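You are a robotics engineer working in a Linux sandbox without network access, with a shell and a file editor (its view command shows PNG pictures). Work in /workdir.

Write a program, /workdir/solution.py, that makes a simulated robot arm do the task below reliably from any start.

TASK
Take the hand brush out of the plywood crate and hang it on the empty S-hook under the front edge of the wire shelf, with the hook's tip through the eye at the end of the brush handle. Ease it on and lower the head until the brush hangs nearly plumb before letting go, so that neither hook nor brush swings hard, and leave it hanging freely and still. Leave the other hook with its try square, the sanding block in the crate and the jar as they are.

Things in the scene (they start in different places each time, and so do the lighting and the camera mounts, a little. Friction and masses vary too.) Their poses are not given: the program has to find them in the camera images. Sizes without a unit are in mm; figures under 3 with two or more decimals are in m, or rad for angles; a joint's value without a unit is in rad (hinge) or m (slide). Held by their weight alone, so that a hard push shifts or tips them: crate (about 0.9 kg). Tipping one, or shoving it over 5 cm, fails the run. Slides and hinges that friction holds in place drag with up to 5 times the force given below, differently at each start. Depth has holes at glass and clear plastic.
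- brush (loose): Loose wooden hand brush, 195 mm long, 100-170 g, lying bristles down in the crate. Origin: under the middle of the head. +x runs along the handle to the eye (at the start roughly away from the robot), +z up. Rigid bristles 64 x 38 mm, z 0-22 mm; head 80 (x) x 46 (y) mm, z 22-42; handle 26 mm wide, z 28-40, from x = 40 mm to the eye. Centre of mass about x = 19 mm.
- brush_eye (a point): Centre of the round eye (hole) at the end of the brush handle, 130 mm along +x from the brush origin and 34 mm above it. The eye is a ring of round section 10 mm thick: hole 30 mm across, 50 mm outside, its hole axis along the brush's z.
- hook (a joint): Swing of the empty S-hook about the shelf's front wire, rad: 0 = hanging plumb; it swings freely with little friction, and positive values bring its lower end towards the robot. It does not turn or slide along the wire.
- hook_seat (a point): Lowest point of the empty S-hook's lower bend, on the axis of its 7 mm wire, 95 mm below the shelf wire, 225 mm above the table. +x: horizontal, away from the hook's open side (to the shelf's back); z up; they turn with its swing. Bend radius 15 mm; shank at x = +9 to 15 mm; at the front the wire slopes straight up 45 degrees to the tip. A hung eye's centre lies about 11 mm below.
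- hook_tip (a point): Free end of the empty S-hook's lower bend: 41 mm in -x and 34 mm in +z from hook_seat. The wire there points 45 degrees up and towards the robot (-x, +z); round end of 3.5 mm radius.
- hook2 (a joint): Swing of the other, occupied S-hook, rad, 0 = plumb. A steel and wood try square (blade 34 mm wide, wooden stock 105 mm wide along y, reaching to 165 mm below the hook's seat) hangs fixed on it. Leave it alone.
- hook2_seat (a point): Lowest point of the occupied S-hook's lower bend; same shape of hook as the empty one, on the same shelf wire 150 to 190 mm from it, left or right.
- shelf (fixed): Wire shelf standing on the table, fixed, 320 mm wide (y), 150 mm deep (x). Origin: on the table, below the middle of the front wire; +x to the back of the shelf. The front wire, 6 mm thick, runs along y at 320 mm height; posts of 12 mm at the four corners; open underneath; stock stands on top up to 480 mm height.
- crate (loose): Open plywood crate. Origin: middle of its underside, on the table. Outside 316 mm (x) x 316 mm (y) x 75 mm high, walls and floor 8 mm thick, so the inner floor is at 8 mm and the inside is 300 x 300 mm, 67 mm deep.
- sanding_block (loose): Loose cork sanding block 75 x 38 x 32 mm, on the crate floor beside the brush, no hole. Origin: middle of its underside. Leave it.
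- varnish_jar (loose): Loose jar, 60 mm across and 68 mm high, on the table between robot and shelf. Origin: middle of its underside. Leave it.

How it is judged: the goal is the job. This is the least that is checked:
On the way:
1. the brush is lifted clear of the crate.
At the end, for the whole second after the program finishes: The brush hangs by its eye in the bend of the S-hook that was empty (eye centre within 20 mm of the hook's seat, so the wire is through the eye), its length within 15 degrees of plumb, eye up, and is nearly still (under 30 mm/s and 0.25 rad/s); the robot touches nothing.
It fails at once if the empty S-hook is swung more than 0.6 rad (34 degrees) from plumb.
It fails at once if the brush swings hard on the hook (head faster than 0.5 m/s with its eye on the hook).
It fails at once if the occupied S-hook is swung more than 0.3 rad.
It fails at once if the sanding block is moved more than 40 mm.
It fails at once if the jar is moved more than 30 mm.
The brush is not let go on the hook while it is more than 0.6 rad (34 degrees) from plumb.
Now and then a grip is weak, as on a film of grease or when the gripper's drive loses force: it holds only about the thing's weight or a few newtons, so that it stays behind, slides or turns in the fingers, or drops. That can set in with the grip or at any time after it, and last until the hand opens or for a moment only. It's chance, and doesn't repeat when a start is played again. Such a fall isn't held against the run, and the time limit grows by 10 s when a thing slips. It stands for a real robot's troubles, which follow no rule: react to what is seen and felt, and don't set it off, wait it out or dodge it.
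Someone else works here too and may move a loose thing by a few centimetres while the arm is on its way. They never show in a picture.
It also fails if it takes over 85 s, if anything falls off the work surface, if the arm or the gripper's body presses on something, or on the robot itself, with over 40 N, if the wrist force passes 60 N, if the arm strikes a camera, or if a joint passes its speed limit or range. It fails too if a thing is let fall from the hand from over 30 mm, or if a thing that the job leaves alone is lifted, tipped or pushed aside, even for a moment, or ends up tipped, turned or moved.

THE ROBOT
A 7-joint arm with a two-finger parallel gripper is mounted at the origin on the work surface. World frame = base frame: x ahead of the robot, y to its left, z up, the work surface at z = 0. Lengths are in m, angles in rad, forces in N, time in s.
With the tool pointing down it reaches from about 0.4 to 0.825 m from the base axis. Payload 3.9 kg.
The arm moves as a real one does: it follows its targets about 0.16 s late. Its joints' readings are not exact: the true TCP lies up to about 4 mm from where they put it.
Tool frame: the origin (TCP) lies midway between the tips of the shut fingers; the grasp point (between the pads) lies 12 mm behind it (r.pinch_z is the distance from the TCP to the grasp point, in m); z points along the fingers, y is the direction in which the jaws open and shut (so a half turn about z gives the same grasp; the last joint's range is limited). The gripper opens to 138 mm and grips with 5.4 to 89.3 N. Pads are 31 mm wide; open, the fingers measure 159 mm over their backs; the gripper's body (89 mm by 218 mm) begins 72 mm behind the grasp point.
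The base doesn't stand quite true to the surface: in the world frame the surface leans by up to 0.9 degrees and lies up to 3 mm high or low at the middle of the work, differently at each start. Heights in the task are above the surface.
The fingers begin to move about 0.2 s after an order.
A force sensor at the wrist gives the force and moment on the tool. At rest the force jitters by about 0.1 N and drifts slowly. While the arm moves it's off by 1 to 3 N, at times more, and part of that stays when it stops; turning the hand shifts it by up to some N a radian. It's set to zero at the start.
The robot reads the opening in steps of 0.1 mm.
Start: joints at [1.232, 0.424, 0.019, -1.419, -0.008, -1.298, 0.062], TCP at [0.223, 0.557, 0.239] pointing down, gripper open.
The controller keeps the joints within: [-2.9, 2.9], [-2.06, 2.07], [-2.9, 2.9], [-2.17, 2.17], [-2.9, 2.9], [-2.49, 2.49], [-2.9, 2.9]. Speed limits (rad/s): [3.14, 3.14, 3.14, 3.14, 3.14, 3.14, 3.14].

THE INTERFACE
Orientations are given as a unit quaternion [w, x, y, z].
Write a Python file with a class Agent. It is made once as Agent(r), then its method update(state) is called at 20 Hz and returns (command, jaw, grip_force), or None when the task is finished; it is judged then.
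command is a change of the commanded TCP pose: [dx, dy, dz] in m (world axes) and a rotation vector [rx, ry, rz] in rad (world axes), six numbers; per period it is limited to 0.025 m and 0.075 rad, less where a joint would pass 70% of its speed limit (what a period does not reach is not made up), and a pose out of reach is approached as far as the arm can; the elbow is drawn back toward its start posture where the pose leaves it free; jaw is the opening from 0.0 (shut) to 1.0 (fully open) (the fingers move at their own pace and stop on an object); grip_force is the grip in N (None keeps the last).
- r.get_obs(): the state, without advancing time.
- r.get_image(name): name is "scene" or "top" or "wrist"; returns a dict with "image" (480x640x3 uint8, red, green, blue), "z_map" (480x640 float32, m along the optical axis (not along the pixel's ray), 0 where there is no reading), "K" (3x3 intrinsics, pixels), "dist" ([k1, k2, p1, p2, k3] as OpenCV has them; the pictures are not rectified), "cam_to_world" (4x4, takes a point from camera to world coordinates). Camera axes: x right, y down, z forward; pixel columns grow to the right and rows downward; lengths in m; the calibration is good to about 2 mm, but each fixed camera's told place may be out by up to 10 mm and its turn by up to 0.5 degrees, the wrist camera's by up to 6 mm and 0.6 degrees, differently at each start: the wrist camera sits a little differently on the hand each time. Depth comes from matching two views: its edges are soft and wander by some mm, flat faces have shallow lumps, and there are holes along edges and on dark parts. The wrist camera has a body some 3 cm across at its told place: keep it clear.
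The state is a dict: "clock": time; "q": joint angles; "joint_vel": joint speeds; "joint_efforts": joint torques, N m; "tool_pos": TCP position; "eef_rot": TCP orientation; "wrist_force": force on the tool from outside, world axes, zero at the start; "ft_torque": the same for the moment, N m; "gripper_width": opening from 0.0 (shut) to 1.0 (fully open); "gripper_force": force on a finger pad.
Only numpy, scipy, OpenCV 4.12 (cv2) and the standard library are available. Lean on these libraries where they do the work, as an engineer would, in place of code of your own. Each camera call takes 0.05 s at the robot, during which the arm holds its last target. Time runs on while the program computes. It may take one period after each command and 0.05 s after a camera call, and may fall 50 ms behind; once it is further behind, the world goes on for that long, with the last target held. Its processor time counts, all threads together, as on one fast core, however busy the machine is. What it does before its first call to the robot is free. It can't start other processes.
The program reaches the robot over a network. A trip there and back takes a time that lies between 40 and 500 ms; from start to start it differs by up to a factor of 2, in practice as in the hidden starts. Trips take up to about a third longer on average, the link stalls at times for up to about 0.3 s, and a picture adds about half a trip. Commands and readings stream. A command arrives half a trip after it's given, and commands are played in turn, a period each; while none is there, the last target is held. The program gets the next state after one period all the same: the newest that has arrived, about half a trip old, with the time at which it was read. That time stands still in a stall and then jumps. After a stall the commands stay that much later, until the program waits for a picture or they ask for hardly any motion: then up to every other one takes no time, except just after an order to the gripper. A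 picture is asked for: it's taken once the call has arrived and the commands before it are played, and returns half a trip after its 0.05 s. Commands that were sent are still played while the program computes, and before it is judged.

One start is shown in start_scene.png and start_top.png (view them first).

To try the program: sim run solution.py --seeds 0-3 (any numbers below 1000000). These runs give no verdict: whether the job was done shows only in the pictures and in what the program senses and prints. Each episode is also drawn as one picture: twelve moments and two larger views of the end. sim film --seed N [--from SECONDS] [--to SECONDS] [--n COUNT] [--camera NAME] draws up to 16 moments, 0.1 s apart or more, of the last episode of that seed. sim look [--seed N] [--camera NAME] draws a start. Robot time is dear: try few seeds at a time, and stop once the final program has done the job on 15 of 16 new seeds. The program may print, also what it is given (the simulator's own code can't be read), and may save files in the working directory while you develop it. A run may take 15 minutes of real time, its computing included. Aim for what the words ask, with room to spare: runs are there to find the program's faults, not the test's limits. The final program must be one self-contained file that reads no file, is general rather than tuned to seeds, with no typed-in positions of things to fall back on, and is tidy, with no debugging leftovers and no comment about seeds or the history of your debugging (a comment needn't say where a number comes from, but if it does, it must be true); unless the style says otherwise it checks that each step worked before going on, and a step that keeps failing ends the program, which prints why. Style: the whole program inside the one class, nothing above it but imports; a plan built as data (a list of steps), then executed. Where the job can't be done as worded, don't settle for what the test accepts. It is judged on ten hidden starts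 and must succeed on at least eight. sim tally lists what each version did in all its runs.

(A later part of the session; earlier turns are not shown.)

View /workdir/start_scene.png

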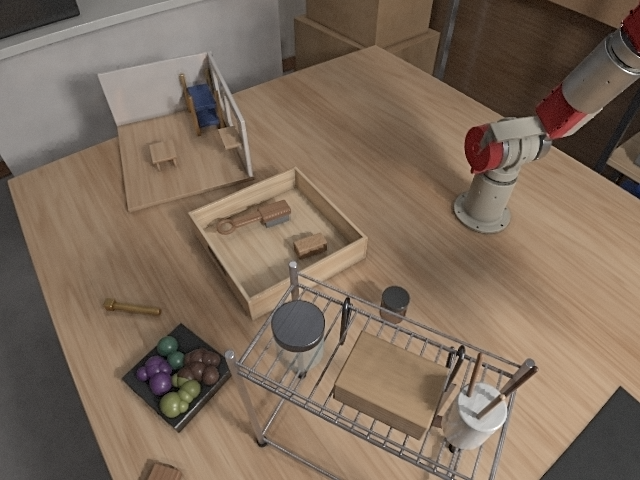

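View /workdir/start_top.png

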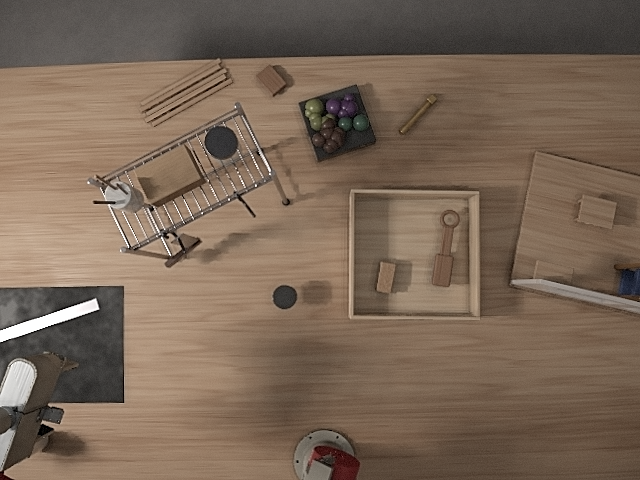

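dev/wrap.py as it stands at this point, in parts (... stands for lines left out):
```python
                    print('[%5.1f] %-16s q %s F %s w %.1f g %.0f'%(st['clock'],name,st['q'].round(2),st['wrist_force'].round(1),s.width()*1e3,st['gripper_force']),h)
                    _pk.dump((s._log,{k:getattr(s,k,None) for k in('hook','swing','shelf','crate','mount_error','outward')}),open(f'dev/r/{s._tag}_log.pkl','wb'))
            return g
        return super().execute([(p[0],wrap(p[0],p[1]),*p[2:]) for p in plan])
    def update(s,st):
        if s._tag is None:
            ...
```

```bash
cd /workdir; cp solution.py dev/v1.py; cat > solution.py <<'E'
import cv2
import numpy as np
from scipy import ndimage
from scipy.optimize import least_squares
from scipy.spatial import KDTree
from scipy.spatial.transform import Rotation


class Agent:
    """Takes the brush out of the crate and hangs it by its eye on the empty S-hook.

    The brush is gripped across its head, at its centre of mass, with the hand leaning
    over the handle. The eye goes on along the hook's sloping tip, the head is lowered
    about the top of the eye, and the fingers open once the hook is felt to carry it.
    The shelf is too near for the arm to do that square on, so the hand comes in at an
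    angle. Poses are 4x4 matrices; units are m, rad, N and s.
    """

    class Fault(Exception):
        """A step did not work."""

    PERIOD = 0.05
    DEADLINE = 82.0
    TRIES = 3

    # The robot. Boxes are (centre, half size) in the tool frame.
    FULL_OPENING = 0.138
    SHOULDER = np.array([0.0, 0.0, 0.234])
    WRIST = np.array([0.0, 0.0, -0.343])
    BODY_EDGE = np.array([0.026, 0.0, -0.1045])     # the gripper's edge in the wrist camera's view
    HAND_BOXES = (([0, 0.0375, -0.042], [0.0155, 0.0055, 0.042]),       # fingers at OPENING
                  ([0, -0.0375, -0.042], [0.0155, 0.0055, 0.042]),
                  ([0, 0, -0.105], [0.027, 0.109, 0.0215]),             # rail
                  ([0, 0, -0.165], [0.0445, 0.109, 0.045]),             # body
                  ([0.076, -0.017, -0.179], [0.017, 0.017, 0.017]),     # camera
                  ([0, 0, -0.3], [0.05, 0.05, 0.1]))                    # wrist

    # The brush and the hook, in their own frames.
    BRUSH_BOXES = (([0, 0, 0.012], [0.032, 0.018, 0.012]),      # widths as depth pictures show them
                   ([0, 0, 0.032], [0.040, 0.021, 0.010]),
                   ([0.074, 0, 0.034], [0.038, 0.012, 0.006]))
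    EYE = np.array([0.130, 0.0, 0.034])
    CROWN = np.array([0.150, 0.0, 0.034])           # the part of the eye that rests on the hook
    MIDDLE = np.array([0.055, 0.0, 0.034])
    HOOK_TIP = np.array([-0.041, 0.0, 0.034])
    TIP_AXIS = np.array([-1.0, 0.0, 1.0]) / np.sqrt(2)
    SEAT_HEIGHT = 0.225
    CROWN_AT_REST = 0.0085              # above the seat

    # How the job is done.
    OPENING = 0.064
    GRIP = 60.0
    LIGHT_GRIP = 5.4
    LEAN = np.radians(28)               # of the hand over the handle
    LIFT = np.array([0.0, 0.0, 0.11])
    HOVER = np.array([0.02, 0.0, -0.125])           # viewpoint, in the frame of the grasp
    LANE = -0.08                        # passing the shelf, everything stays before this x
    LEAST_SPAN = 0.40                   # shoulder to wrist, with the elbow close to its limit
    MOST_SLANT = np.radians(33)         # of the hand to the shelf, for the sake of the corner post
    THREADING_RISE = np.radians(43)     # of the brush's length above level
    HANGING_RISE = np.radians(87.5)     # the bristles' weight keeps it a little off plumb

    def __init__(self, r):
        self.r = r
        self.rays = {}
        self.solid, self.core = self.brush_points()
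        self.templates = self.brush_templates()
        self.opening, self.grip = self.FULL_OPENING, self.GRIP
        self.hold = None                # the brush's pose in the tool frame while it is held
        self.home = None                # where it is laid down to be gripped afresh
        self.at_hook = False
        plan = [
            # step              next step           after a fault
            (self.survey,       self.measure_hook,  self.survey),
            (self.measure_hook, self.sight_brush,   self.measure_hook),
            (self.sight_brush,  self.grasp,         self.search),
            (self.grasp,        self.lift,          self.sight_brush),
            (self.lift,         self.carry,         self.lay_back),
            (self.carry,        self.thread,        self.lay_back),
            (self.thread,       self.seat,          self.back_off),
            (self.seat,         self.let_go,        self.back_off),
            (self.let_go,       self.watch,         self.let_go),
            (self.watch,        None,               self.search),
            # These only follow a fault.
            (self.back_off,     self.lay_back,      self.let_go),
            (self.lay_back,     self.sight_brush,   self.search),
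            (self.search,       self.sight_brush,   self.search),
        ]
        self.orders = self.execute(plan)

    def update(self, state):
        self.state = state
        return next(self.orders, None)

    def execute(self, plan):
        """Run the plan; each step yields its commands and raises Fault if it did not work."""
        successors = {step: rest for step, *rest in plan}
        faults = dict.fromkeys(successors, 0)
        self.target = self.tool()
        step = plan[0][0]
        while step is not None:
            following, fallback = successors[step]
            try:
                yield from step()
                step = following
            except self.Fault as fault:
                faults[step] += 1
                print(f"{self.state['clock']:.1f} s, {step.__name__}: {fault}.")
                if faults[step] == self.TRIES:
                    print(f"Giving up: {step.__name__} keeps failing ({fault}).")
                    return
                step = fallback

    def require(self, condition, reason):
        if not condition:
            raise self.Fault(reason)

    # ------------------------------------------------------------------ steps

    def survey(self):
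        """Find the shelf, the empty hook, the crate and the brush roughly, with the fixed cameras."""
        yield from self.wait(self.PERIOD)
        self.calibrate_wrist_camera()
        top, scene = self.levelled("top"), self.levelled("scene")
        deck = np.vstack([self.layer(shot, 0.30, 0.345) for shot in (top, scene)])
        self.shelf = self.find_outline("shelf", deck, (0.15, 0.32), 60) @ self.frame([-0.075, 0, 0])
        self.hook, occupied = self.find_hooks(top)
        self.outward = -np.sign(self.local(self.shelf, self.hook[:3, 3])[1])
        self.fixtures = self.shelf_points(occupied)
        self.find_crate(top)
        points = self.without_walls(self.layer(top, -0.02, 0.12))
        places = points[self.in_crate(points) & (points[:, 2] > 0.02)]
        self.brush = self.match_brush(points, places, self.templates[:1])
        self.choose_grasp(top)

    def measure_hook(self):
        """Measure the hook from close by, with the wrist camera."""
        self.opening = self.OPENING
        slant = self.heading(self.shelf) + self.outward * np.radians(22)
        view = (self.frame(self.hook[:3, 3] + [0, 0, 0.03], slant, np.radians(33), np.pi)
                @ self.frame([-0.037, 0.017, -0.10]))
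        yield from self.travel(self.before_hook(), view)
        self.at_hook = True
        yield from self.settle()
        self.hook = self.fit_hook(self.wrist_picture())

    def sight_brush(self):
        """Look down on the brush with the wrist camera and settle on a grasp."""
        self.opening, self.hold = self.OPENING, None
        yield from self.travel(self.grasp_pose(*self.choice) @ self.frame(self.HOVER))
        yield from self.settle()
        shot = self.wrist_picture()
        points = self.without_walls(self.layer(shot, -0.03, 0.15, "smooth")[::3])
        offset = np.linalg.norm((points - self.apply(self.brush, self.MIDDLE))[:, :2], axis=1)
        guess = self.match_brush(points, points[(offset < 0.08) & (points[:, 2] > 0.02)], self.templates)
        brush = self.fit_brush(shot, guess)
        self.require(self.is_seen(shot, brush), "the brush is not where it was")
        self.brush = brush
        self.choose_grasp(shot)
        if self.home is None:
            x, y, z = self.local(self.crate, brush[:3, 3])
            self.home = self.crate @ self.frame([np.clip(x, -0.07, -0.05), np.clip(y, -0.07, 0.07), z])

    def grasp(self):
        """Put the fingers round the brush, looking once more on the way, and shut them."""
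        yield from self.move(self.grasp_pose(*self.choice) @ self.frame([0, 0, -0.065]))
        yield from self.settle()
        shot = self.wrist_picture()
        brush = self.fit_brush(shot, self.brush)
        self.require(self.is_seen(shot, brush) and self.apart(brush, self.brush) < 0.01,
                     "the brush has been moved")
        self.brush = brush
        grasp = self.grasp_pose(*self.choice)
        yield from self.move(grasp @ self.frame([0, 0, -0.055]), grasp, speed=0.05, force=6.0)
        yield from self.settle()
        self.opening, self.grip = 0.0, self.GRIP
        yield from self.wait(2.0, until=lambda: self.width() < 0.05)
        yield from self.wait(0.3)
        self.require(0.02 < self.width() < 0.05, "the fingers did not shut on the brush")
        # The pads square the brush up and centre it.
        hold = np.linalg.inv(self.tool()) @ self.brush
        self.hold = self.frame(hold[:3, 3] * [1, 0, 1], 0.0, self.rise(hold), np.pi)

    def lift(self):
        yield from self.move(self.moved(self.target, self.LIFT), speed=0.12)
        yield from self.settle()
        self.check_hold()

    def carry(self):
        """Carry the brush level, then tilt it with the eye in front of the hook's tip."""
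        level = self.placing(self.EYE, self.hook @ self.frame([-0.12, 0, -0.04], self.twist() / 2, 0.1))
        yield from self.travel(self.in_lane(level), self.threading_pose(0.045), self.threading_pose(0.025))
        yield from self.settle()
        self.check_hold()

    def thread(self):
        """Ease the eye down the hook's tip into the bend, and lower the head about it."""
        self.way_in = [self.threading_pose(0.018), self.threading_pose(-0.026), self.hanging_pose(0.005)]
        self.at_hook = True
        yield from self.ease(*self.way_in)
        yield from self.settle()
        self.measure_hold()
        crown = self.local(self.hook, self.apply(self.tool() @ self.hold, self.CROWN))
        self.require(np.linalg.norm(crown - [0, 0, 0.013]) < 0.013, "the eye is not in the hook's bend")

    def seat(self):
        """Sink until the hook is felt to take the brush's weight."""
        hanging = self.hanging_pose(0.005)
        self.require(self.apart(hanging, self.target) < 0.045, "the brush has turned in the hand")
        if self.apart(hanging, self.target) > 0.002:
            yield from self.ease(hanging)
            yield from self.settle()
        pulls = []
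        for _ in range(6):
            yield from self.wait(self.PERIOD)
            pulls.append(self.state["wrist_force"][2])
        while np.mean(pulls[-2:]) < np.median(pulls[-30:]) + 1.3:
            self.require(len(pulls) < 90, "the hook does not take the brush's weight")
            self.require(self.is_holding(), "the brush slipped out of the hand")
            yield from self.send(self.moved(self.target, [0, 0, -0.0002]))
            pulls.append(self.state["wrist_force"][2])
        yield from self.move(self.moved(self.tool(), [0, 0, 0.0005]))

    def let_go(self):
        """Open the fingers slowly and draw them away from the hanging brush."""
        if self.is_holding():
            brush = self.tool() @ self.hold
            self.require(self.hangs(brush), "the brush in the hand is not plumb on the hook")
            self.way_in[-1], self.grip = self.target, self.LIGHT_GRIP
            yield from self.wait(0.4)
            for opening in self.width() + (self.OPENING - self.width()) * np.linspace(0, 1, 30) ** 2:
                self.opening = opening
                yield from self.wait(self.PERIOD)
            yield from self.wait(0.2)
        self.hold = None
        # The elbow is folded, so the fingers swing back while the wrist rises.
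        hand = self.way_in[-1]
        ahead = hand[:3, 2] * [1, 1, 0]
        away = self.moved(hand, -0.05 * ahead / np.linalg.norm(ahead), -0.26 * hand[:3, 1])
        yield from self.move(away, speed=0.05, spin=0.3)
        yield from self.settle()

    def watch(self):
        """Check that the brush hangs on the hook, and wait for it to be still."""
        guesses = [self.hook @ self.frame([0, 0, self.CROWN_AT_REST], self.outward * twist, self.HANGING_RISE + swing)
                   @ self.frame(-self.CROWN) for twist, swing in ((0.3, 0), (0, 0), (0, 0.2), (0, -0.2))]
        seen, misses = [], 0
        while len(seen) < 4 or max(self.apart(seen[-1], pose) for pose in seen[-4:]) > 0.002:
            if seen and self.state["clock"] > self.DEADLINE:
                print("The brush hangs on the hook, but there was no time to see it come to rest.")
                return
            yield from self.wait(self.PERIOD * (1 + 2 * (len(seen) % 3)))       # out of step with any swing
            brush = self.first_fit(self.wrist_picture(), seen[-1:] + guesses)
            if brush is not None and self.hangs(brush):
                seen.append(brush)
                misses = 0
            else:
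                misses += 1
                self.require(misses < (8 if seen else 4), "the brush does not hang on the hook")
        print("The brush hangs still on the hook.")

    def back_off(self):
        """Take the brush away from the hook by the way it came."""
        self.require(self.is_holding(), "the hand is empty")
        yield from self.ease(self.way_in[1], self.way_in[0])
        self.at_hook = False

    def lay_back(self):
        """Lay a badly held brush down in the crate, to be gripped afresh."""
        if not self.is_holding():
            self.require(self.in_crate(self.target[:3, 3]), "the brush was lost on the way")
            return
        lean = np.clip(-self.rise(self.hold), -0.3, self.LEAN + 0.05)
        hand = self.frame(yaw=self.heading(self.home), rise=-lean, roll=np.pi)
        hand[:3, 3] = self.apply(self.home, self.MIDDLE) - self.apply(hand @ self.hold, self.MIDDLE)
        hand[2, 3] += self.home[2, 3] + 0.004 - self.apply(hand @ self.hold, self.solid)[:, 2].min()
        rising = self.moved(self.target, [0, 0, max(0.0, hand[2, 3] + 0.1 - self.target[2, 3])])
        yield from self.move(rising)
        yield from self.travel(self.moved(hand, self.LIFT), self.moved(hand, [0, 0, 0.05]))
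        try:
            yield from self.move(hand, speed=0.04, force=5.0)
        except self.Fault as fault:
            print(f"Laying the brush down ended early: {fault}.")
        yield from self.wait(0.3)
        self.brush, self.hold, self.opening = self.home, None, self.OPENING
        self.choice = self.grasp_choices()[0]
        yield from self.wait(0.6)

    def search(self):
        """Stand aside and look for a lost brush with the top camera."""
        self.require(not self.is_holding(), "the brush is still in the hand and cannot be laid down")
        self.opening, self.hold = self.OPENING, None
        aside = self.apply(self.shelf, [-0.2, 0.3, 0.27])
        if not self.at_hook and self.target[2, 3] < 0.12:
            yield from self.move(self.moved(self.target, self.LIFT))
        yield from self.travel(self.frame(aside, np.arctan2(aside[1], aside[0]), 0.0, np.pi))
        top = self.levelled("top")
        self.find_crate(top)
        nearer = top["z_map"] < self.first_depth - 0.012
        top["news"] = top["valid"] & (nearer | self.in_crate(top["points"]))
        top["news"] = ndimage.binary_opening(top["news"] & (top["points"][..., 2] > 0.018))
        points = self.without_walls(self.layer(top, -0.02, 0.15))
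        places = self.without_walls(self.layer(top, 0.018, 0.15, "news"))
        self.brush = self.match_brush(points, places, self.templates)
        self.choose_grasp(top)

    # ------------------------------------------------------------------ the brush in the hand

    def is_holding(self):
        return self.hold is not None and self.width() > 0.008

    def measure_hold(self):
        """Measure how the brush sits between the pads; returns how far it has slipped."""
        shot, tool = self.wrist_picture(), self.tool()
        freedom = np.zeros((6, 3))
        freedom[:3, :2], freedom[3:, 2] = tool[:3, [0, 2]], tool[:3, 1]
        guesses = [tool @ self.frame(rise=turn) @ self.hold @ self.frame([slide, 0, 0])
                   for slide in (0, -0.025, -0.05) for turn in (0, 0.25, -0.25, 0.5, -0.5, 0.8, 1.1)]
        brush = self.first_fit(shot, guesses, freedom)
        self.require(brush is not None, "the brush is not seen in the hand")
        before, self.hold = self.hold, np.linalg.inv(tool) @ brush
        return self.apart(before, self.hold)

    def check_hold(self):
        self.require(self.measure_hold() < 0.006, "the brush slips in the hand")
        along, _, height = np.linalg.inv(self.hold)[:3, 3]
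        self.require(0.005 < along < 0.07 and height < 0.031 and abs(self.rise(self.hold) + self.LEAN) < 0.12,
                     "this grip will not do for hanging")

    def hangs(self, brush):
        eye = self.local(self.hook, self.apply(brush, self.EYE))
        return np.linalg.norm(eye - [0, 0, -0.0115]) < 0.015 and self.rise(brush) > np.radians(78)

    # ------------------------------------------------------------------ poses of the hand

    def grasp_choices(self):
        """(place along the brush, sideways shift, lean) of the possible grasps, best first."""
        return [(along, shift * room, lean)
                for lean in (self.LEAN, 0.25, 0.0, -0.15, -0.3, -0.45)
                for along, room in ((0.021, 0.007), (0.06, 0.016), (-0.018, 0.007))
                for shift in (0, 0.5, -0.5, 1, -1)]

    def grasp_pose(self, along, shift, lean):
        tips = self.apply(self.brush, [along, shift, 0.023])
        return self.frame(tips, self.heading(self.brush), self.rise(self.brush) - lean, np.pi)

    def choose_grasp(self, shot):
        """Take the best grasp that the arm reaches and that leaves room around the hand."""
        self.require(self.brush[2, 2] > 0.7, "the brush does not lie bristles down, and I cannot turn it over")
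        points = self.layer(shot, 0.022, 0.2, "smooth")
        points = points[np.linalg.norm(points - self.brush[:3, 3], axis=1) < 0.25]
        points = points[::len(points) // 4000 + 1]
        points = np.vstack([points[self.brush_distance(self.local(self.brush, points)) > 0.009], self.fixtures])
        most = 0.0
        for choice in self.grasp_choices():
            grasp = self.grasp_pose(*choice)
            raised = grasp @ self.frame(self.HOVER), self.moved(grasp, self.LIFT)
            turn = np.cos(self.heading(grasp) - np.arctan2(grasp[1, 3], grasp[0, 3]))
            if turn < -0.85 or not all(0.42 < self.span(pose) < 0.9 for pose in (grasp, *raised)):
                continue
            swept = [self.local(self.between(grasp, pose, part), self.fixtures)
                     for pose in raised for part in np.linspace(0, 1, 5)]
            room = min(self.box_distance(self.local(grasp, points), self.HAND_BOXES).min(),
                       self.box_distance(np.vstack(swept), self.HAND_BOXES).min() - 0.012)
            if room > most:
                most, self.choice = room, choice
            if room > 0.004:
                break
        self.require(most > 0, "there is no room for the hand around the brush")

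    def span(self, hand):
        return np.linalg.norm(self.apply(hand, self.WRIST) - self.SHOULDER)

    def placing(self, point, place):
        """Tool pose that puts a point of the held brush at the pose `place`."""
        return place @ self.frame(-point) @ np.linalg.inv(self.hold)

    def twist(self):
        """Least turn of the hanging brush from the hook's plane that leaves room for the elbow."""
        limit = self.heading(self.shelf) + self.outward * self.MOST_SLANT - self.heading(self.hook)
        for twist in np.linspace(0, limit, 30):
            hanging = self.frame([0, 0, self.CROWN_AT_REST], twist, self.HANGING_RISE)
            if self.span(self.placing(self.CROWN, self.hook @ hanging)) > self.LEAST_SPAN:
                break
        return twist

    def threading_pose(self, gap):
        """The eye on the line of the hook's tip, `gap` short of it."""
        eye = self.frame(self.HOOK_TIP + gap * self.TIP_AXIS, self.twist(), self.THREADING_RISE)
        return self.placing(self.EYE, self.hook @ eye)

    def hanging_pose(self, gap):
        """The brush as it will hang, raised by `gap`."""
        crown = self.frame([0, 0, self.CROWN_AT_REST + gap], self.twist(), self.HANGING_RISE)
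        return self.placing(self.CROWN, self.hook @ crown)

    def before_hook(self):
        """The empty hand pointing down, in the lane in front of the hook."""
        return self.in_lane(self.frame(self.hook[:3, 3] + [0, 0, 0.04], self.heading(self.shelf), 0.0, np.pi))

    def in_lane(self, hand):
        """The pose drawn back from the shelf as far as is needed to pass its hooks."""
        corners = [[0.093, -0.017, -0.179], [0.045, 0.109, -0.15], [0.045, -0.109, -0.15], [0.016, 0, 0]]
        if self.hold is not None:
            corners.append(self.apply(self.hold, self.CROWN))
        x, y, _ = self.local(self.shelf, self.apply(hand, corners)).T
        excess = max(x.max() - self.LANE, 0.0) if np.abs(y).min() < 0.19 else 0.0
        return self.moved(hand, -excess * self.shelf[:3, 0])

    # ------------------------------------------------------------------ motion

    def tool(self):
        pose = self.frame(self.state["tool_pos"])
        pose[:3, :3] = Rotation.from_quat(self.state["eef_rot"], scalar_first=True).as_matrix()
        return pose

    def width(self):
        return self.state["gripper_width"] * self.FULL_OPENING

    def send(self, pose):
        command, self.target = self.change(self.target, pose), pose
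        yield command, self.opening / self.FULL_OPENING, self.grip

    def wait(self, seconds, until=lambda: False):
        for _ in range(round(seconds / self.PERIOD)):
            yield from self.send(self.target)
            if until():
                break

    def path(self, goals, speed, spin, pivot):
        """A pose for each period, passing smoothly by the goals to the last one."""
        poses = [pose @ self.frame(pivot) for pose in (self.target, *goals)]
        legs, end, previous = [], 0.0, 0.0
        for start, goal in zip(poses, poses[1:]):
            change = self.change(start, goal)
            duration = 0.5 + max(np.linalg.norm(change[:3]) / speed, np.linalg.norm(change[3:]) / spin)
            begin = end - 0.55 * min(duration, previous)
            legs.append((begin, duration, change))
            end, previous = begin + duration, duration
        for time in np.arange(self.PERIOD, end + self.PERIOD, self.PERIOD):
            pose = poses[0]
            for begin, duration, change in legs:
                part = np.clip((time - begin) / duration, 0, 1)
                part = part ** 3 * (10 - 15 * part + 6 * part ** 2)
                pose = self.moved(pose, part * change[:3], part * change[3:])
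            yield pose @ self.frame(np.negative(pivot))

    def move(self, *goals, speed=0.2, spin=0.7, pivot=(0, 0, 0), force=12.0):
        """Move, turning about the tool point `pivot`; stop at a contact or if the brush drops."""
        at_start = np.array(self.state["wrist_force"])
        trail = [self.target]
        for pose in self.path(goals, speed, spin, pivot):
            yield from self.send(pose)
            felt = self.state["wrist_force"]
            if min(np.linalg.norm(felt - at_start), np.linalg.norm(felt)) > force:
                for earlier in trail[:-16:-1]:
                    yield from self.send(earlier)
                raise self.Fault("the hand met something")
            if self.hold is not None and not self.is_holding():
                pace = self.change(trail[-1], pose)
                for part in (0.8, 0.6, 0.4, 0.2):
                    yield from self.send(self.moved(self.target, part * pace[:3], part * pace[3:]))
                raise self.Fault("the brush slipped out of the hand")
            trail.append(pose)

    def ease(self, *goals):
        """Move slowly, turning about the top of the held brush's eye."""
        yield from self.move(*goals, speed=0.035, spin=0.3, pivot=self.apply(self.hold, self.CROWN), force=7.0)

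    def travel(self, goal, *then):
        """Move to `goal` by the lane in front of the shelf, and on to further poses."""
        route = [self.before_hook() if self.at_hook else self.target]
        start, self.at_hook = route[0], False
        first, last = self.local(self.shelf, [start[:3, 3], goal[:3, 3]])[:, 1]
        posts = sorted((y - first) / (last - first) for y in (-0.22, 0.22) if (y - first) * (y - last) < 0)
        for part in [0.0] * (abs(first) < 0.22).item() + posts + [1.0] * (abs(last) < 0.22).item():
            straight = self.between(start, goal, part)
            if self.apart(straight, self.in_lane(straight)) > 0.003:
                route.append(self.in_lane(straight))
        if start is self.target:
            del route[0]
        yield from self.move(*route, goal, *then, speed=0.27)

    def settle(self):
        """Wait until the arm has played all commands and is at rest; carry on from where it is."""
        yield from self.wait(0.45)
        trail = {}

        def at_rest():
            trail[self.state["clock"]] = now = self.tool()
            return (len(trail) > 3 and self.apart(now, self.target) < 0.015
                    and all(self.apart(pose, now) < 0.0004 for pose in list(trail.values())[-4:]))

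        yield from self.wait(2.0, until=at_rest)
        self.target = self.tool()

    # ------------------------------------------------------------------ geometry

    @staticmethod
    def frame(pos=(0, 0, 0), yaw=0.0, rise=0.0, roll=0.0):
        """Pose whose x axis has heading `yaw` and points `rise` above level."""
        pose = np.eye(4)
        pose[:3, :3] = Rotation.from_euler("ZYX", [yaw, -rise, roll]).as_matrix()
        pose[:3, 3] = pos
        return pose

    @staticmethod
    def heading(pose):
        return np.arctan2(pose[1, 0], pose[0, 0])

    @staticmethod
    def rise(pose):
        return np.arctan2(pose[2, 0], np.hypot(pose[0, 0], pose[1, 0]))

    @staticmethod
    def apply(pose, points):
        return np.asarray(points) @ pose[:3, :3].T + pose[:3, 3]

    @staticmethod
    def local(pose, points):
        return (np.asarray(points) - pose[:3, 3]) @ pose[:3, :3]

    @staticmethod
    def change(start, goal):
        """Shift and rotation vector, in the parent's axes, from one pose to another."""
        turn = Rotation.from_matrix(goal[:3, :3] @ start[:3, :3].T).as_rotvec()
        return np.r_[goal[:3, 3] - start[:3, 3], turn]

    @staticmethod
    def moved(pose, shift, turn=(0, 0, 0)):
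        result = pose.copy()
        result[:3, 3] += shift
        result[:3, :3] = Rotation.from_rotvec(turn).as_matrix() @ pose[:3, :3]
        return result

    def between(self, start, goal, part):
        change = part * self.change(start, goal)
        return self.moved(start, change[:3], change[3:])

    def apart(self, one, other):
        """Distance between two poses, a turn counting as it would 0.1 m from its axis."""
        return np.linalg.norm(self.change(one, other) * [1, 1, 1, 0.1, 0.1, 0.1])

    @staticmethod
    def box_distance(points, boxes, rounding=0.0):
        """Signed distance of each point to the nearest of the boxes."""
        nearest = np.inf
        for centre, half in boxes:
            over = (np.abs(points - centre) - half + rounding).T.copy()
            outside = np.sqrt((np.maximum(over, 0) ** 2).sum(0))
            nearest = np.minimum(nearest, outside + np.minimum(over.max(0), 0) - rounding)
        return nearest

    # ------------------------------------------------------------------ shapes

    def brush_distance(self, points):
        """Signed distance to the brush's surface of points in its frame."""
        x, y, z = (points - self.EYE).T
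        ring = np.hypot(np.hypot(x, y) - 0.020, z) - 0.005
        return np.minimum(ring, self.box_distance(points, self.BRUSH_BOXES, rounding=0.003))

    def brush_points(self):
        """Points that fill the brush, and a few deep inside it, spread evenly along its length."""
        grid = np.mgrid[-0.041:0.156:0.002, -0.025:0.026:0.002, 0.001:0.042:0.002].reshape(3, -1).T
        distance = self.brush_distance(grid)
        core = grid[distance < -0.0025]
        _, slices, sizes = np.unique(core[:, 0], return_inverse=True, return_counts=True)
        return grid[distance < 0], np.random.default_rng(0).choice(core, 300, p=1 / sizes[slices] / len(sizes))

    def brush_templates(self):
        """For each way the brush can lie: that pose, points on its upper side, free points around it."""
        random = np.random.default_rng(0)
        templates = []
        for rise, roll in ((0, 0), (0.2, 0), (-0.2, 0), (0.4, 0), (-0.4, 0), (0.6, 0),
                           (0, np.pi / 2), (0, -np.pi / 2), (0, np.pi)):
            lie = self.frame(rise=rise, roll=roll) @ self.frame(-self.MIDDLE)
            heights, corner = self.height_map(self.apply(lie, self.solid), 0.002, 0.02)
            heights = ndimage.grey_closing(heights, 3)
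            inward = ndimage.distance_transform_edt(heights > -1)
            outward, nearest = ndimage.distance_transform_edt(heights == -1, return_indices=True)
            heights = heights[tuple(nearest)]
            probes = []
            for region, count in ((inward >= 2, 60), ((outward >= 4) & (outward <= 6), 40)):
                cells = np.argwhere(region)
                weight = 1 / np.sqrt(region.sum(1)[cells[:, 0]])
                cells = random.choice(cells, count, replace=False, p=weight / weight.sum())
                probes.append(np.c_[corner + 0.002 * cells, heights[tuple(cells.T)]])
            templates.append((lie, *probes))
        return templates

    def hook_wire(self):
        """Points along the axis of a hook's wire, from the tip to high on the shank."""
        bend = np.radians(np.linspace(-135, 0, 16))
        arc = 0.015 * np.c_[np.cos(bend), 0 * bend, 1 + np.sin(bend)]
        return np.vstack([np.linspace(self.HOOK_TIP, arc[0], 18)[:-1], arc,
                          np.linspace(arc[-1], [0.010, 0, 0.080], 22)[1:]])

    def shelf_points(self, occupied):
        """Points on the shelf's front posts and wires, on both hooks and where the try square may be."""
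        y = self.local(self.shelf, occupied[:3, 3])[1]
        bars = [([0, side, 0], [0, side, 0.48]) for side in (-0.16, 0.16)]
        bars += [([0, -0.16, z], [0, 0.16, z]) for z in (0.32, 0.35, 0.48)]
        bars += [([0, y + side, 0.06], [0, y + side, 0.23]) for side in (-0.017, 0.017)]
        bars += [([0, y - 0.09, 0.07], [0, y + 0.09, 0.07])]
        return np.vstack([self.apply(self.shelf, np.linspace(*bar, 20)) for bar in bars]
                         + [self.apply(hook, self.hook_wire()[::4]) for hook in (self.hook, occupied)])

    def in_crate(self, points):
        return np.abs(self.local(self.crate, points)[..., :2]).max(-1) < 0.15

    def without_walls(self, points):
        across = np.abs(self.local(self.crate, points)[:, :2]).max(1)
        return points[(np.abs(across - 0.154) > 0.010) | (points[:, 2] > 0.085)]

    # ------------------------------------------------------------------ pictures

    def picture(self, name):
        """A camera's picture, with a world point for each pixel and masks of the usable ones."""
        shot = dict(self.r.get_image(name))
        depth = shot["z_map"]
        if name not in self.rays:
            pixels = np.indices(depth.shape, np.float32)[::-1].reshape(2, -1).T
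            flat = cv2.undistortPoints(pixels[:, None].copy(), shot["K"], np.asarray(shot["dist"]))
            self.rays[name] = np.dstack([flat.reshape(*depth.shape, 2), np.ones_like(depth)])
        shot["points"] = self.apply(shot["cam_to_world"], self.rays[name] * depth[..., None])
        shot["valid"] = depth > 0
        shot["slope"] = cv2.morphologyEx(cv2.medianBlur(depth, 3), cv2.MORPH_GRADIENT, np.ones((3, 3)))
        shot["smooth"] = shot["valid"] & (shot["slope"] < 0.012 * depth)
        return shot

    def remount(self, shot, camera):
        shot["points"] = self.apply(camera @ np.linalg.inv(shot["cam_to_world"]), shot["points"])
        shot["cam_to_world"] = camera

    def levelled(self, name):
        """A fixed camera's picture, its mount corrected so that the surface is z = 0."""
        shot = self.picture(name)
        a, b, c = self.surface(shot)
        told = shot["cam_to_world"]
        self.remount(shot, self.moved(told, [0, 0, -(a * told[0, 3] + b * told[1, 3] + c)], [-b, a, 0]))
        return shot

    def calibrate_wrist_camera(self):
        """Find how far the wrist camera sits from its told place, from its view of the open gripper."""
        shot = self.picture("wrist")
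        x, y, z = self.local(self.tool(), shot["points"][shot["smooth"]]).T
        face = np.median(x[z < -0.095])
        edge = np.percentile(z[(z < -0.09) & (np.abs(x - face) < 0.001) & (np.abs(y) < 0.05)], 98)
        pads = y[(np.abs(z + 0.03) < 0.015) & (np.abs(x - face + self.BODY_EDGE[0]) < 0.007) & (np.abs(y) < 0.09)]
        midway = (np.median(pads[pads < 0]) + np.median(pads[pads > 0])) / 2
        self.mount_error = self.BODY_EDGE - [face, midway, edge]
        self.require(np.linalg.norm(self.mount_error) < 0.015, "the wrist camera does not show the gripper")

    def wrist_picture(self):
        """A calibrated picture from the resting wrist, the gripper's own pixels left out."""
        shot, tool = self.picture("wrist"), self.tool()
        self.remount(shot, self.moved(shot["cam_to_world"], tool[:3, :3] @ self.mount_error))
        x, y, z = np.moveaxis(self.local(tool, shot["points"]), -1, 0)
        fingers = (np.abs(x) < 0.02) & (z < 0.004) & (np.abs(np.abs(y) - self.width() / 2 - 0.006) < 0.009)
        clear = ~fingers & ~((x < 0.033) & (z < -0.075))
        shot["valid"] &= clear
        shot["smooth"] &= clear
        return shot

    def project(self, shot, points):
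        """Pixel rows and columns of world points."""
        seen = self.local(shot["cam_to_world"], points)
        flat = seen[..., :2] / np.maximum(seen[..., 2:], 0.01)
        square = (flat ** 2).sum(-1, keepdims=True)
        k1, k2, _, _, k3 = shot["dist"]
        flat = flat * (1 + square * (k1 + square * (k2 + square * k3)))
        (fx, _, cx), (_, fy, cy), _ = shot["K"]
        return flat[..., 1] * fy + cy, flat[..., 0] * fx + cx

    @staticmethod
    def surface(shot):
        """The work surface as this camera sees it: z = a x + b y + c."""
        points = shot["points"][::6, ::6][shot["smooth"][::6, ::6]]
        basis = np.c_[points[:, :2], np.ones(len(points))]
        plane = np.zeros(3)
        for band in (0.035, 0.015, 0.007, 0.004, 0.003):
            near = np.abs(basis @ plane - points[:, 2]) < band
            plane = np.linalg.lstsq(basis[near], points[near, 2], rcond=None)[0]
        return plane

    @staticmethod
    def layer(shot, low, high, mask="valid"):
        """A picture's points between two heights, in the work space ahead of the arm."""
        points = shot["points"][shot[mask]]
        points = points[(points[:, 2] > low) & (points[:, 2] < high) & (points[:, 0] > 0)]
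        radius = np.hypot(points[:, 0], points[:, 1])
        return points[(radius > 0.16) & (radius < 1.0)]

    @staticmethod
    def height_map(points, cell, border):
        """Highest point in each cell of a level grid (-1 where empty), and the grid's corner."""
        corner = points[:, :2].min(0) - border
        cells = np.round((points[:, :2] - corner) / cell).astype(int)
        heights = np.full(cells.max(0) + round(border / cell), -1.0)
        np.maximum.at(heights, tuple(cells.T), points[:, 2])
        return heights, corner

    # ------------------------------------------------------------------ finding things

    def find_outline(self, name, points, size, degrees):
        """Centre pose of the rectangle, turned by up to `degrees`, whose outline the points cover best."""
        self.require(len(points) > 100, f"no {name} in sight")
        cell = 0.004
        outline = np.ones(np.round(np.divide(size, cell)).astype(int) + 1, np.float32)
        outline[1:-1, 1:-1] = 0
        best, found = 0.0, None
        for yaw in np.radians(np.arange(-degrees, degrees, 1.5)):
            turn = self.frame(yaw=yaw)
            flat = self.local(turn, points)[:, :2]
            low = flat.min(0) - 0.02
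            cells = np.round((flat - low) / cell).astype(int)
            grid = np.zeros(np.maximum(cells.max(0) + 6, outline.shape), np.float32)
            grid[cells[:, 0], cells[:, 1]] = 1
            match = cv2.matchTemplate(cv2.GaussianBlur(grid, (0, 0), 1.0), outline, cv2.TM_CCORR)
            _, cover, _, corner = cv2.minMaxLoc(match / outline.sum())
            if cover > best:
                centre = low + np.array(corner[::-1]) * cell + np.divide(size, 2)
                best, found = cover, turn @ self.frame([*centre, 0])
        self.require(best > 0.25, f"no {name} in sight")
        return found

    def find_crate(self, top):
        self.crate = self.find_outline("crate", self.layer(top, 0.058, 0.085), (0.308, 0.308), 45)

    def find_hooks(self, top):
        """Rough poses of the empty and the occupied hook: two dark wires, one with a load below it."""
        grey = cv2.cvtColor(top["image"], cv2.COLOR_RGB2GRAY).astype(np.float32)
        dark = cv2.morphologyEx(np.log(grey + 10), cv2.MORPH_BLACKHAT, np.ones((9, 9)))
        xs, ys, yaws = np.arange(-0.03, 0.031, 0.002), np.arange(-0.13, 0.131, 0.002), np.linspace(-0.3, 0.3, 5)
        seats = np.stack(np.meshgrid(xs, ys, [self.SEAT_HEIGHT], indexing="ij"), -1)
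        wires = [self.apply(self.shelf, seats + self.apply(self.frame(yaw=yaw), self.hook_wire()[::2]))
                 for yaw in yaws]
        darkness = ndimage.map_coordinates(dark, self.project(top, wires), order=1).mean(-1)
        score, spacing = darkness.max(0), ys[None] - ys[:, None]
        pairs = (score[:, :, None] + score[:, None]) * ((spacing > 0.14) & (spacing < 0.2))
        row, *columns = np.unravel_index(pairs.argmax(), pairs.shape)
        x, y, z = self.local(self.shelf, self.layer(top, 0.05, 0.18)).T
        below = y[(np.abs(x - xs[row]) < 0.02) & (np.abs(y) < 0.14)]
        loads = {k: np.sum(np.abs(below - ys[k]) < 0.055) for k in columns}
        self.require(max(loads.values()) > 1.5 * min(loads.values()), "cannot tell which hook is empty")
        return [self.shelf @ self.frame(seats[row, k, 0], yaws[darkness[:, row, k].argmax()])
                for k in sorted(loads, key=loads.get)]

    def fit_hook(self, shot):
        """Pose of the hook's seat, from the depth points on its wire."""
        a, b, c = self.surface(shot)
        x, y, _ = self.hook[:3, 3]
        foot = self.moved(self.frame([x, y, a * x + b * y + c], self.heading(self.shelf)), 0, [b, -a, 0])
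        rough = foot @ self.frame([0, 0, self.SEAT_HEIGHT])
        points = self.local(rough, shot["points"][shot["valid"] & (shot["slope"] < 0.005)])
        points = points[(np.abs(points - [-0.013, 0, 0.033]) < [0.075, 0.055, 0.045]).all(1)]
        self.require(len(points) > 60, "no hook in sight")
        sight = points - self.local(rough, shot["cam_to_world"][:3, 3])
        points += 0.0025 * sight / np.linalg.norm(sight, axis=1, keepdims=True)     # from skin to axis
        cloud, wire = KDTree(points), self.hook_wire()

        def cover(model, within):
            return np.mean(cloud.query(model, distance_upper_bound=within)[0] < within, axis=-1)

        steps = np.arange(-0.042, 0.043, 0.003)
        shifts = np.stack(np.meshgrid(steps, steps, [0]), -1).reshape(-1, 1, 3)
        start = shifts[cover(wire + shifts, 0.006).argmax(), 0]
        axis = KDTree(np.linspace(wire[:-1], wire[1:], 8).reshape(-1, 3))
        fit = least_squares(lambda p: axis.query(self.local(self.frame(p[:3], p[3]), points))[0],
                            [*start, 0.0], loss="cauchy", f_scale=0.002, x_scale=[0.01, 0.01, 0.01, 0.3]).x
        found = self.frame(fit[:3], fit[3])
        self.require(cover(self.apply(found, wire), 0.004) > 0.55 and abs(fit[3]) < 0.6,
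                     "the hook's wire is not clearly seen")
        return rough @ found

    def match_brush(self, points, places, templates):
        """Rough pose of the brush among the points, its middle over one of `places`."""
        self.require(len(places) > 20, "no brush in sight")
        cell = 0.004
        heights, corner = self.height_map(points, cell, 0.15)
        heights = np.where(heights > -1, heights, ndimage.grey_closing(heights, 3)).astype(np.float32)
        spots = 2 * np.unique(np.round((places[:, :2] - corner) / (2 * cell)).astype(int), axis=0)
        stride = np.array([heights.shape[1], 1])

        def excess(probes):
            cells = np.round(probes[:, :2] / cell).astype(int)
            return heights.take((spots @ stride)[:, None] + cells @ stride) - probes[:, 2].astype(np.float32)

        best, found = 0.0, None
        for lie, upper, around in templates:
            for yaw in np.radians(np.arange(0, 360, 5)):
                turn = self.frame(yaw=yaw)
                on, beside = excess(self.apply(turn, upper)), excess(self.apply(turn, around))
                level = np.sort(on, axis=1)[:, [len(upper) // 2]]
                score = np.mean(np.abs(on - level) < 0.008, 1) * np.mean(np.abs(beside - level) > 0.008, 1)
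                k = np.argmax(score * (level[:, 0] > 0))
                if score[k] > best:
                    best, found = score[k], self.frame([*(corner + cell * spots[k]), level[k, 0]], yaw) @ lie
            if best > 0.85:
                break
        self.require(best > 0.45, "no brush in sight")
        return found

    def fit_brush(self, shot, guess, freedom=np.eye(6)):
        """Refine the brush's pose on the depth points near it, moving it only by the columns of `freedom`."""
        points = shot["points"][::2, ::2][shot["smooth"][::2, ::2]]
        floor = self.apply(guess, self.solid[::7])[:, 2].min() + 0.008
        points = points[(points[:, 2] > floor)
                        & (np.linalg.norm(points - self.apply(guess, self.MIDDLE), axis=1) < 0.115)]
        points = points[::len(points) // 5000 + 1]
        motions = np.diag([0.01] * 3 + [0.1] * 3) @ freedom

        def gaps(step, start, near):
            return self.brush_distance(self.local(self.moved(start, *np.split(motions @ step, 2)), near))

        for band, scale in ((0.014, 0.003), (0.005, 0.001)):
            near = points[self.brush_distance(self.local(guess, points)) < band]
            if len(near) < 50:
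                break
            fit = least_squares(gaps, np.zeros(motions.shape[1]), args=(guess, near[::len(near) // 1200 + 1]),
                                loss="cauchy", f_scale=scale, max_nfev=15, xtol=1e-3, ftol=1e-4)
            guess = self.moved(guess, *np.split(motions @ fit.x, 2))
        return guess

    def is_seen(self, shot, brush):
        """Whether the depth picture bears out the brush being at this pose."""
        pixels = np.round(self.project(shot, self.apply(brush, self.core))).T
        framed = ((pixels >= 0) & (pixels < shot["valid"].shape)).all(1)
        rows, cols = pixels[framed].astype(int).T
        points = shot["points"][rows, cols][shot["valid"][rows, cols]]
        hits = np.sum(np.abs(self.brush_distance(self.local(brush, points))) < 0.003)
        return hits > max(0.3 * len(self.core), 0.85 * len(points))

    def first_fit(self, shot, guesses, freedom=np.eye(6)):
        """The first guess that, refined, agrees with the picture; None if none does."""
        fits = (self.fit_brush(shot, guess, freedom) for guess in guesses)
        return next((brush for brush in fits if self.is_seen(shot, brush)), None)
E
python3 - <<'E'
s=open('/workdir/solution.py').read()
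s=s.replace("""        deck = np.vstack""","""        self.first_depth = top["z_map"]
        deck = np.vstack""")
a=s.index("        route = [self.before_hook()");b=s.index("    def settle")
s=s[:a]+'''        route = [self.before_hook()] if self.at_hook else []
        start, self.at_hook = route[0] if route else self.target, False
        first, last = self.local(self.shelf, [start[:3, 3], goal[:3, 3]])[:, 1]
        parts = np.linspace(0, 1, 41)
        alongside = parts[np.abs(first + parts * (last - first)) < 0.24]
        for part in (*alongside[:1], *alongside[-1:]):
            straight = self.between(start, goal, part)
            if self.apart(straight, self.in_lane(straight)) > 0.003:
                route.append(self.in_lane(straight))
        yield from self.move(*route, goal, *then, speed=0.27)

'''+s[b:]
open('/workdir/solution.py','w').write(s)
w=open('/workdir/dev/wrap.py').read()
w=w.replace("            return g\n","            g.__name__=name\n            return g\n")
w=w.replace("        return super().execute([(p[0],wrap(p[0],p[1]),*p[2:]) for p in plan])","        W={p[0]:wrap(p[0].__name__,p[0]) for p in plan}\n        return super().execute([tuple(W.get(f) for f in p) for p in plan])")
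w=w.replace("'swing',","'fixtures','first_depth',").replace("%-16s","%-12s")
w+='''    def hangs(s,b):
        L=np.linalg.inv(s.hook)@b
        print('      eye',(s.apply(L,s.EYE)*1e3).round(1),'tilt',np.degrees(L[:2,0]).round(1),'twist',np.degrees(np.arcsin(-L[0,1])).round(1))
        return super().hangs(b)
    def choose_grasp(s,shot):
        try: super().choose_grasp(shot)
        finally:
            if getattr(s,'choice',None)!=s.grasp_choices()[0] or s._step=='search': print('      choice',np.array(getattr(s,'choice',0)),'brush',s.brush[:3,3],'hd %.0f rise %.0f up %.2f'%(np.degrees(s.heading(s.brush)),np.degrees(s.rise(s.brush)),s.brush[2,2]),'shelf',s.local(s.shelf,s.brush[:3,3]))
'''
open('/workdir/dev/wrap.py','w').write(w)
E
cat > dev/t5.py <<'E'
from off import *
for tag in ('46638','22912','84208','37124','69612'):
    log,D=load(tag);H=A.hook;print(tag)
    for d in D[3:]:
        t=time.process_time();s=shot(d)
        if d['step']=='measure the hook': A.hook=d['hook'];print(' hook',A.change(H,A.fit_hook(s)));A.hook=H
        elif d['hold'] is not None:
            h=d['hold'];A.hold=A.frame(h[:3,3]*[1,0,1],0,A.rise(h),np.pi);sl=A.measure_hold();print(' hold',round(sl*1e3,1),np.linalg.inv(A.hold)[:3,3],round(np.degrees(A.rise(A.hold)),1),round(time.process_time()-t,2))
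        elif d['step'] in('grasp','watch it hang'):
            g=d['brush'] if d['step']=='grasp' else H@A.frame([0,0,.0085],A.outward*.3,A.HANGING_RISE)@A.frame(-A.CROWN)
            B=A.fit_brush(s,g);print(' ',d['step'][:5],A.is_seen(s,B),A.change(g,B))
E
python3 dev/t5.py
cat > dev/kin.py <<'E'
# offline check of joint ranges and clearances along the planned motions
from off import *
import ik
from scipy.spatial.transform import Rotation as R
rng=np.random.default_rng(1);F=A.frame
def run(g,name,out):
    global q
    qs=[];cl=1;cb=1;e=0
    for c in g:
        t=A.target
        for it in range(2):
            er,J=ik.err(q,t[:3,3],t[:3,:3]);Jp=J.T@np.linalg.inv(J@J.T+1e-4*np.eye(6));q=np.clip(q+Jp@er+(np.eye(7)-Jp@J)@(ik.Q0-q)*.0075,-ik.LIM,ik.LIM)
        e=max(e,np.linalg.norm(ik.err(q,t[:3,3],t[:3,:3])[0][:3]));qs.append(q)
        cl=min(cl,A.box_distance(A.local(t,fx),A.HAND_BOXES).min())
        if A.hold is not None: cb=min(cb,A.brush_distance(A.local(t@A.hold,fx)).min())
    qs=np.array(qs);out.append(f'{name} {len(qs)/20:.1f}s q2 {qs[:,1].min():.2f} q3 {abs(qs[:,2]).max():.1f} lim {(ik.LIM-abs(qs)).min():.2f} e {e*1e3:.0f} cl {cl*1e3:.0f}'+(f'/{cb*1e3:.0f}' if cb<1 else ''))
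def chain(*gs):
    for g in gs: yield from g()
class Stop(Exception): pass
def nop(*a): pass
A.settle=lambda:A.wait(.8);A.wrist_picture=nop;A.fit_hook=lambda s:A.hook;A.check_hold=nop;A.measure_hold=nop;A.require=nop;A.tool=lambda:A.target
A.state=dict(wrist_force=np.zeros(3),gripper_width=.33)
for r in (.595,.66):
 for dy in (-4,10):
  for side in (1,-1):
    b=np.radians(rng.uniform(16,24));A.shelf=F([r*np.cos(b),r*np.sin(b),0],b+np.radians(dy));A.outward=side
    A.hook=A.shelf@F([0,-side*.076,.225],.19);oc=A.shelf@F([0,side*.076,.225],.19)
    fx=np.vstack([A.shelf_points(oc),A.apply(A.hook,A.hook_wire())]+[A.apply(A.shelf,np.linspace([0,y,0],[0,y,.36],150)) for y in(-.16,.16)])
    A.brush=F([rng.uniform(.44,.53),rng.choice([-.12,-.32]),.008],rng.uniform(-.3,.3));A.choice=A.grasp_choices()[0]
    q=ik.Q0.copy();p,M,_=ik.fkj(q);A.target=np.eye(4);A.target[:3,:3]=M;A.target[:3,3]=p;A.hold=None;A.at_hook=False;o=[]
    run(A.measure_hook(),'view',o);G=A.grasp_pose(*A.choice)
    run(chain(lambda:A.travel(G@F(A.HOVER)),lambda:A.move(G),lambda:A.wait(4),lambda:A.move(A.moved(G,A.LIFT))),'pick',o)
    A.hold=np.linalg.inv(G)@A.brush;tw=A.twist()
    run(A.carry(),'carry',o);run(chain(A.thread,lambda:A.wait(4)),'thr',o);run(A.let_go(),'go',o)
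    print(r,dy,side,round(np.degrees(tw+.19)),' | '.join(o))
E
python3 dev/kin.py
```

```text
46638
 hook [ 0.0028  0.0018  0.0015  0.002  -0.0021  0.1928]
  grasp True [ 0.0007  0.0038 -0.0004  0.0012 -0.0021 -0.0293]
 hold 0.3 [0.0202 0.     0.0219] -27.7 0.03
 hold 0.3 [ 0.0203 -0.      0.0222] -27.8 0.03
 hold 0.4 [ 0.0204 -0.      0.022 ] -27.7 0.04
 hold 0.2 [ 0.0205 -0.      0.022 ] -27.7 0.04
  watch True [ 0.0023  0.0043 -0.0005  0.0063 -0.0006  0.0816]
  watch True [ 0.0018  0.0048 -0.0005  0.0104  0.0036  0.0784]
  watch True [ 0.0019  0.0047 -0.0006  0.0085  0.0012  0.0859]
  watch True [ 0.0021  0.0045 -0.0007  0.0057 -0.0006  0.0838]
  watch True [ 0.0022  0.0042 -0.0006  0.0037 -0.0012  0.0833]
  watch True [ 0.0016  0.005  -0.0005  0.0117  0.0041  0.0801]
  watch True [ 0.0022  0.0043 -0.0005  0.0042 -0.0009  0.0854]
  watch True [ 0.0024  0.0041 -0.0006  0.002  -0.0039  0.0878]
  watch True [ 0.0023  0.0042 -0.0005  0.0017 -0.0027  0.0911]
  watch True [ 0.002   0.0046 -0.0006  0.0065 -0.0004  0.0801]
  watch True [ 0.0023  0.004  -0.0008  0.0036 -0.0004  0.0807]
  watch True [ 0.0019  0.0047 -0.0005  0.0065  0.0005  0.0883]
  watch True [ 0.0019  0.0048 -0.0006  0.0081  0.0004  0.0856]
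  watch True [ 0.002   0.0046 -0.0008  0.0075  0.0009  0.086 ]
22912
 hook [ 0.0002 -0.      0.0004 -0.     -0.      0.0027]
  grasp True [-0.0002 -0.0052  0.0004  0.0079 -0.0002  0.0424]
 hold 1.2 [ 0.0193 -0.      0.0233] -28.7 0.1
 hold 1.0 [0.0195 0.     0.0231] -28.7 0.04
 hold 1.2 [ 0.0196 -0.      0.023 ] -28.7 0.04
 hold 0.8 [0.0196 0.     0.0229] -28.6 0.04
  watch True [ 0.0032 -0.0028  0.001   0.0108  0.0036 -0.2289]
  watch True [ 0.0032 -0.0028  0.0012  0.0113  0.0043 -0.2287]
  watch True [ 0.0034 -0.0031  0.0012  0.0098  0.0021 -0.2301]
  watch True [ 0.0031 -0.0027  0.0012  0.0131  0.0058 -0.2339]
  watch True [ 0.0033 -0.0031  0.0011  0.0101  0.0034 -0.2296]
84208
 hook [ 0.0001 -0.      0.0005 -0.     -0.      0.0009]
  grasp True [-0.0012 -0.0046 -0.     -0.0023 -0.0024  0.0385]
 hold 1.3 [ 0.0197 -0.      0.0212] -27.7 0.07
 hold 0.6 [ 0.0201 -0.      0.0212] -27.7 0.04
 hold 0.2 [0.0202 0.     0.0212] -27.7 0.04
 hold 0.3 [ 0.0203 -0.      0.0211] -27.7 0.04
  watch True [ 0.0001 -0.0003 -0.0029  0.0019 -0.0016  0.0311]
  watch True [ 0.0002 -0.0008 -0.0029 -0.001  -0.0009  0.0283]
  watch True [ 0.0002 -0.0009 -0.003  -0.0053 -0.0028  0.0322]
  watch True [ 0.      0.0001 -0.0029  0.0067 -0.0008  0.0379]
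  watch True [ 0.0001 -0.0005 -0.0031  0.0002 -0.002   0.0285]
37124
 hook [-0.0003 -0.0002  0.0002  0.      0.      0.0049]
  grasp True [ 0.0006 -0.0077  0.0001  0.0054  0.0023  0.0635]
 hold 1.9 [0.0189 0.     0.022 ] -27.6 0.08
 hold 0.6 [0.0196 0.     0.022 ] -27.4 0.04
 hold 0.8 [ 0.0196 -0.      0.0221] -27.5 0.04
 hold 0.6 [0.0197 0.     0.0218] -27.5 0.04
  watch True [ 0.0003  0.0015 -0.0027  0.0036 -0.0017  0.0845]
  watch True [ 0.      0.0021 -0.0028  0.0104  0.0005  0.0844]
  watch True [ 0.0003  0.0016 -0.0027  0.0055 -0.002   0.085 ]
  watch True [ 0.0003  0.0014 -0.0027  0.0026 -0.0021  0.0833]
  watch True [ 0.0003  0.0015 -0.0028  0.0052 -0.0014  0.0769]
69612
 hook [-0.0002 -0.0001  0.0001  0.      0.      0.0021]
  grasp True [-0.002  -0.0082  0.0008  0.0075 -0.0014  0.065 ]
 hold 0.6 [ 0.0203 -0.      0.0219] -27.9 0.04
 hold 1.3 [0.0209 0.     0.0217] -27.7 0.05
 hold 1.0 [0.0207 0.     0.0219] -27.8 0.04
 hold 1.1 [0.0209 0.     0.0217] -27.8 0.04
  watch True [-0.0045  0.0078 -0.0036  0.0114  0.0036  0.3046]
  watch True [-0.0049  0.0082 -0.0034  0.0113  0.0053  0.3061]
  watch True [-0.0048  0.0079 -0.0035  0.0098  0.0059  0.3043]
  watch True [-0.0046  0.0079 -0.0035  0.0097  0.0032  0.3036]
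  watch True [-0.0047  0.0079 -0.0034  0.0119  0.0049  0.302 ]
0.595 -4 1 33 view 3.9s q2 0.05 q3 0.6 lim 0.37 e 0 cl 45 | pick 8.9s q2 0.05 q3 0.6 lim 0.37 e 0 cl 5 | carry 3.5s q2 0.15 q3 0.3 lim 0.27 e 0 cl 8/22 | thr 9.0s q2 0.20 q3 0.6 lim 0.04 e 0 cl 7/8 | go 4.5s q2 0.53 q3 0.7 lim 0.09 e 0 cl 7/8
0.595 -4 -1 -24 view 3.4s q2 0.06 q3 0.4 lim 0.27 e 0 cl 58 | pick 9.2s q2 0.05 q3 0.5 lim 0.27 e 0 cl 4 | carry 3.8s q2 0.18 q3 0.4 lim 0.24 e 0 cl 15/20 | thr 9.0s q2 0.22 q3 1.1 lim 0.04 e 0 cl 19/6 | go 4.5s q2 0.91 q3 1.1 lim 0.09 e 0 cl 19/6
0.595 10 1 15 view 3.8s q2 0.12 q3 0.5 lim 0.37 e 0 cl 45 | pick 8.7s q2 0.17 q3 0.5 lim 0.48 e 0 cl 40 | carry 3.4s q2 0.19 q3 0.3 lim 0.31 e 0 cl 20/24 | thr 9.0s q2 0.22 q3 0.6 lim 0.04 e 0 cl 30/9 | go 4.4s q2 0.56 q3 0.8 lim 0.09 e 0 cl 30/9
0.595 10 -1 -33 view 3.6s q2 -0.09 q3 0.4 lim 0.15 e 0 cl 58 | pick 9.1s q2 -0.09 q3 0.5 lim 0.15 e 0 cl 46 | carry 3.7s q2 0.10 q3 0.4 lim 0.17 e 0 cl 15/18 | thr 9.0s q2 0.15 q3 1.1 lim 0.00 e 35 cl 7/5 | go 4.5s q2 0.82 q3 1.1 lim 0.00 e 0 cl 7/5
0.66 -4 1 17 view 4.0s q2 0.16 q3 0.4 lim 0.47 e 0 cl 45 | pick 9.2s q2 0.17 q3 0.5 lim 0.48 e 0 cl 45 | carry 3.5s q2 0.21 q3 0.3 lim 0.33 e 0 cl 38/24 | thr 9.0s q2 0.25 q3 0.9 lim 0.02 e 0 cl 28/8 | go 4.4s q2 0.69 q3 1.0 lim 0.10 e 0 cl 28/8
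0.66 -4 -1 -6 view 3.5s q2 0.21 q3 0.5 lim 0.43 e 0 cl 58 | pick 9.1s q2 0.21 q3 0.5 lim 0.43 e 0 cl 19 | carry 3.6s q2 0.24 q3 0.4 lim 0.33 e 0 cl 18/24 | thr 9.0s q2 0.28 q3 0.8 lim 0.03 e 0 cl 33/8 | go 4.4s q2 0.60 q3 0.7 lim 0.03 e 0 cl 33/8
0.66 10 1 11 view 4.2s q2 0.22 q3 0.4 lim 0.48 e 0 cl 45 | pick 8.6s q2 0.27 q3 0.4 lim 0.62 e 0 cl 28 | carry 3.0s q2 0.28 q3 0.3 lim 0.43 e 0 cl 26/24 | thr 9.0s q2 0.31 q3 0.7 lim 0.12 e 0 cl 34/9 | go 4.4s q2 0.63 q3 0.8 lim 0.20 e 0 cl 34/9
0.66 10 -1 -27 view 3.5s q2 0.07 q3 0.4 lim 0.30 e 0 cl 58 | pick 9.6s q2 0.07 q3 0.4 lim 0.30 e 0 cl 58 | carry 4.2s q2 0.21 q3 0.3 lim 0.29 e 0 cl 56/19 | thr 9.0s q2 0.25 q3 0.9 lim 0.05 e 0 cl 15/6 | go 4.4s q2 0.73 q3 0.9 lim 0.07 e 0 cl 15/6
```

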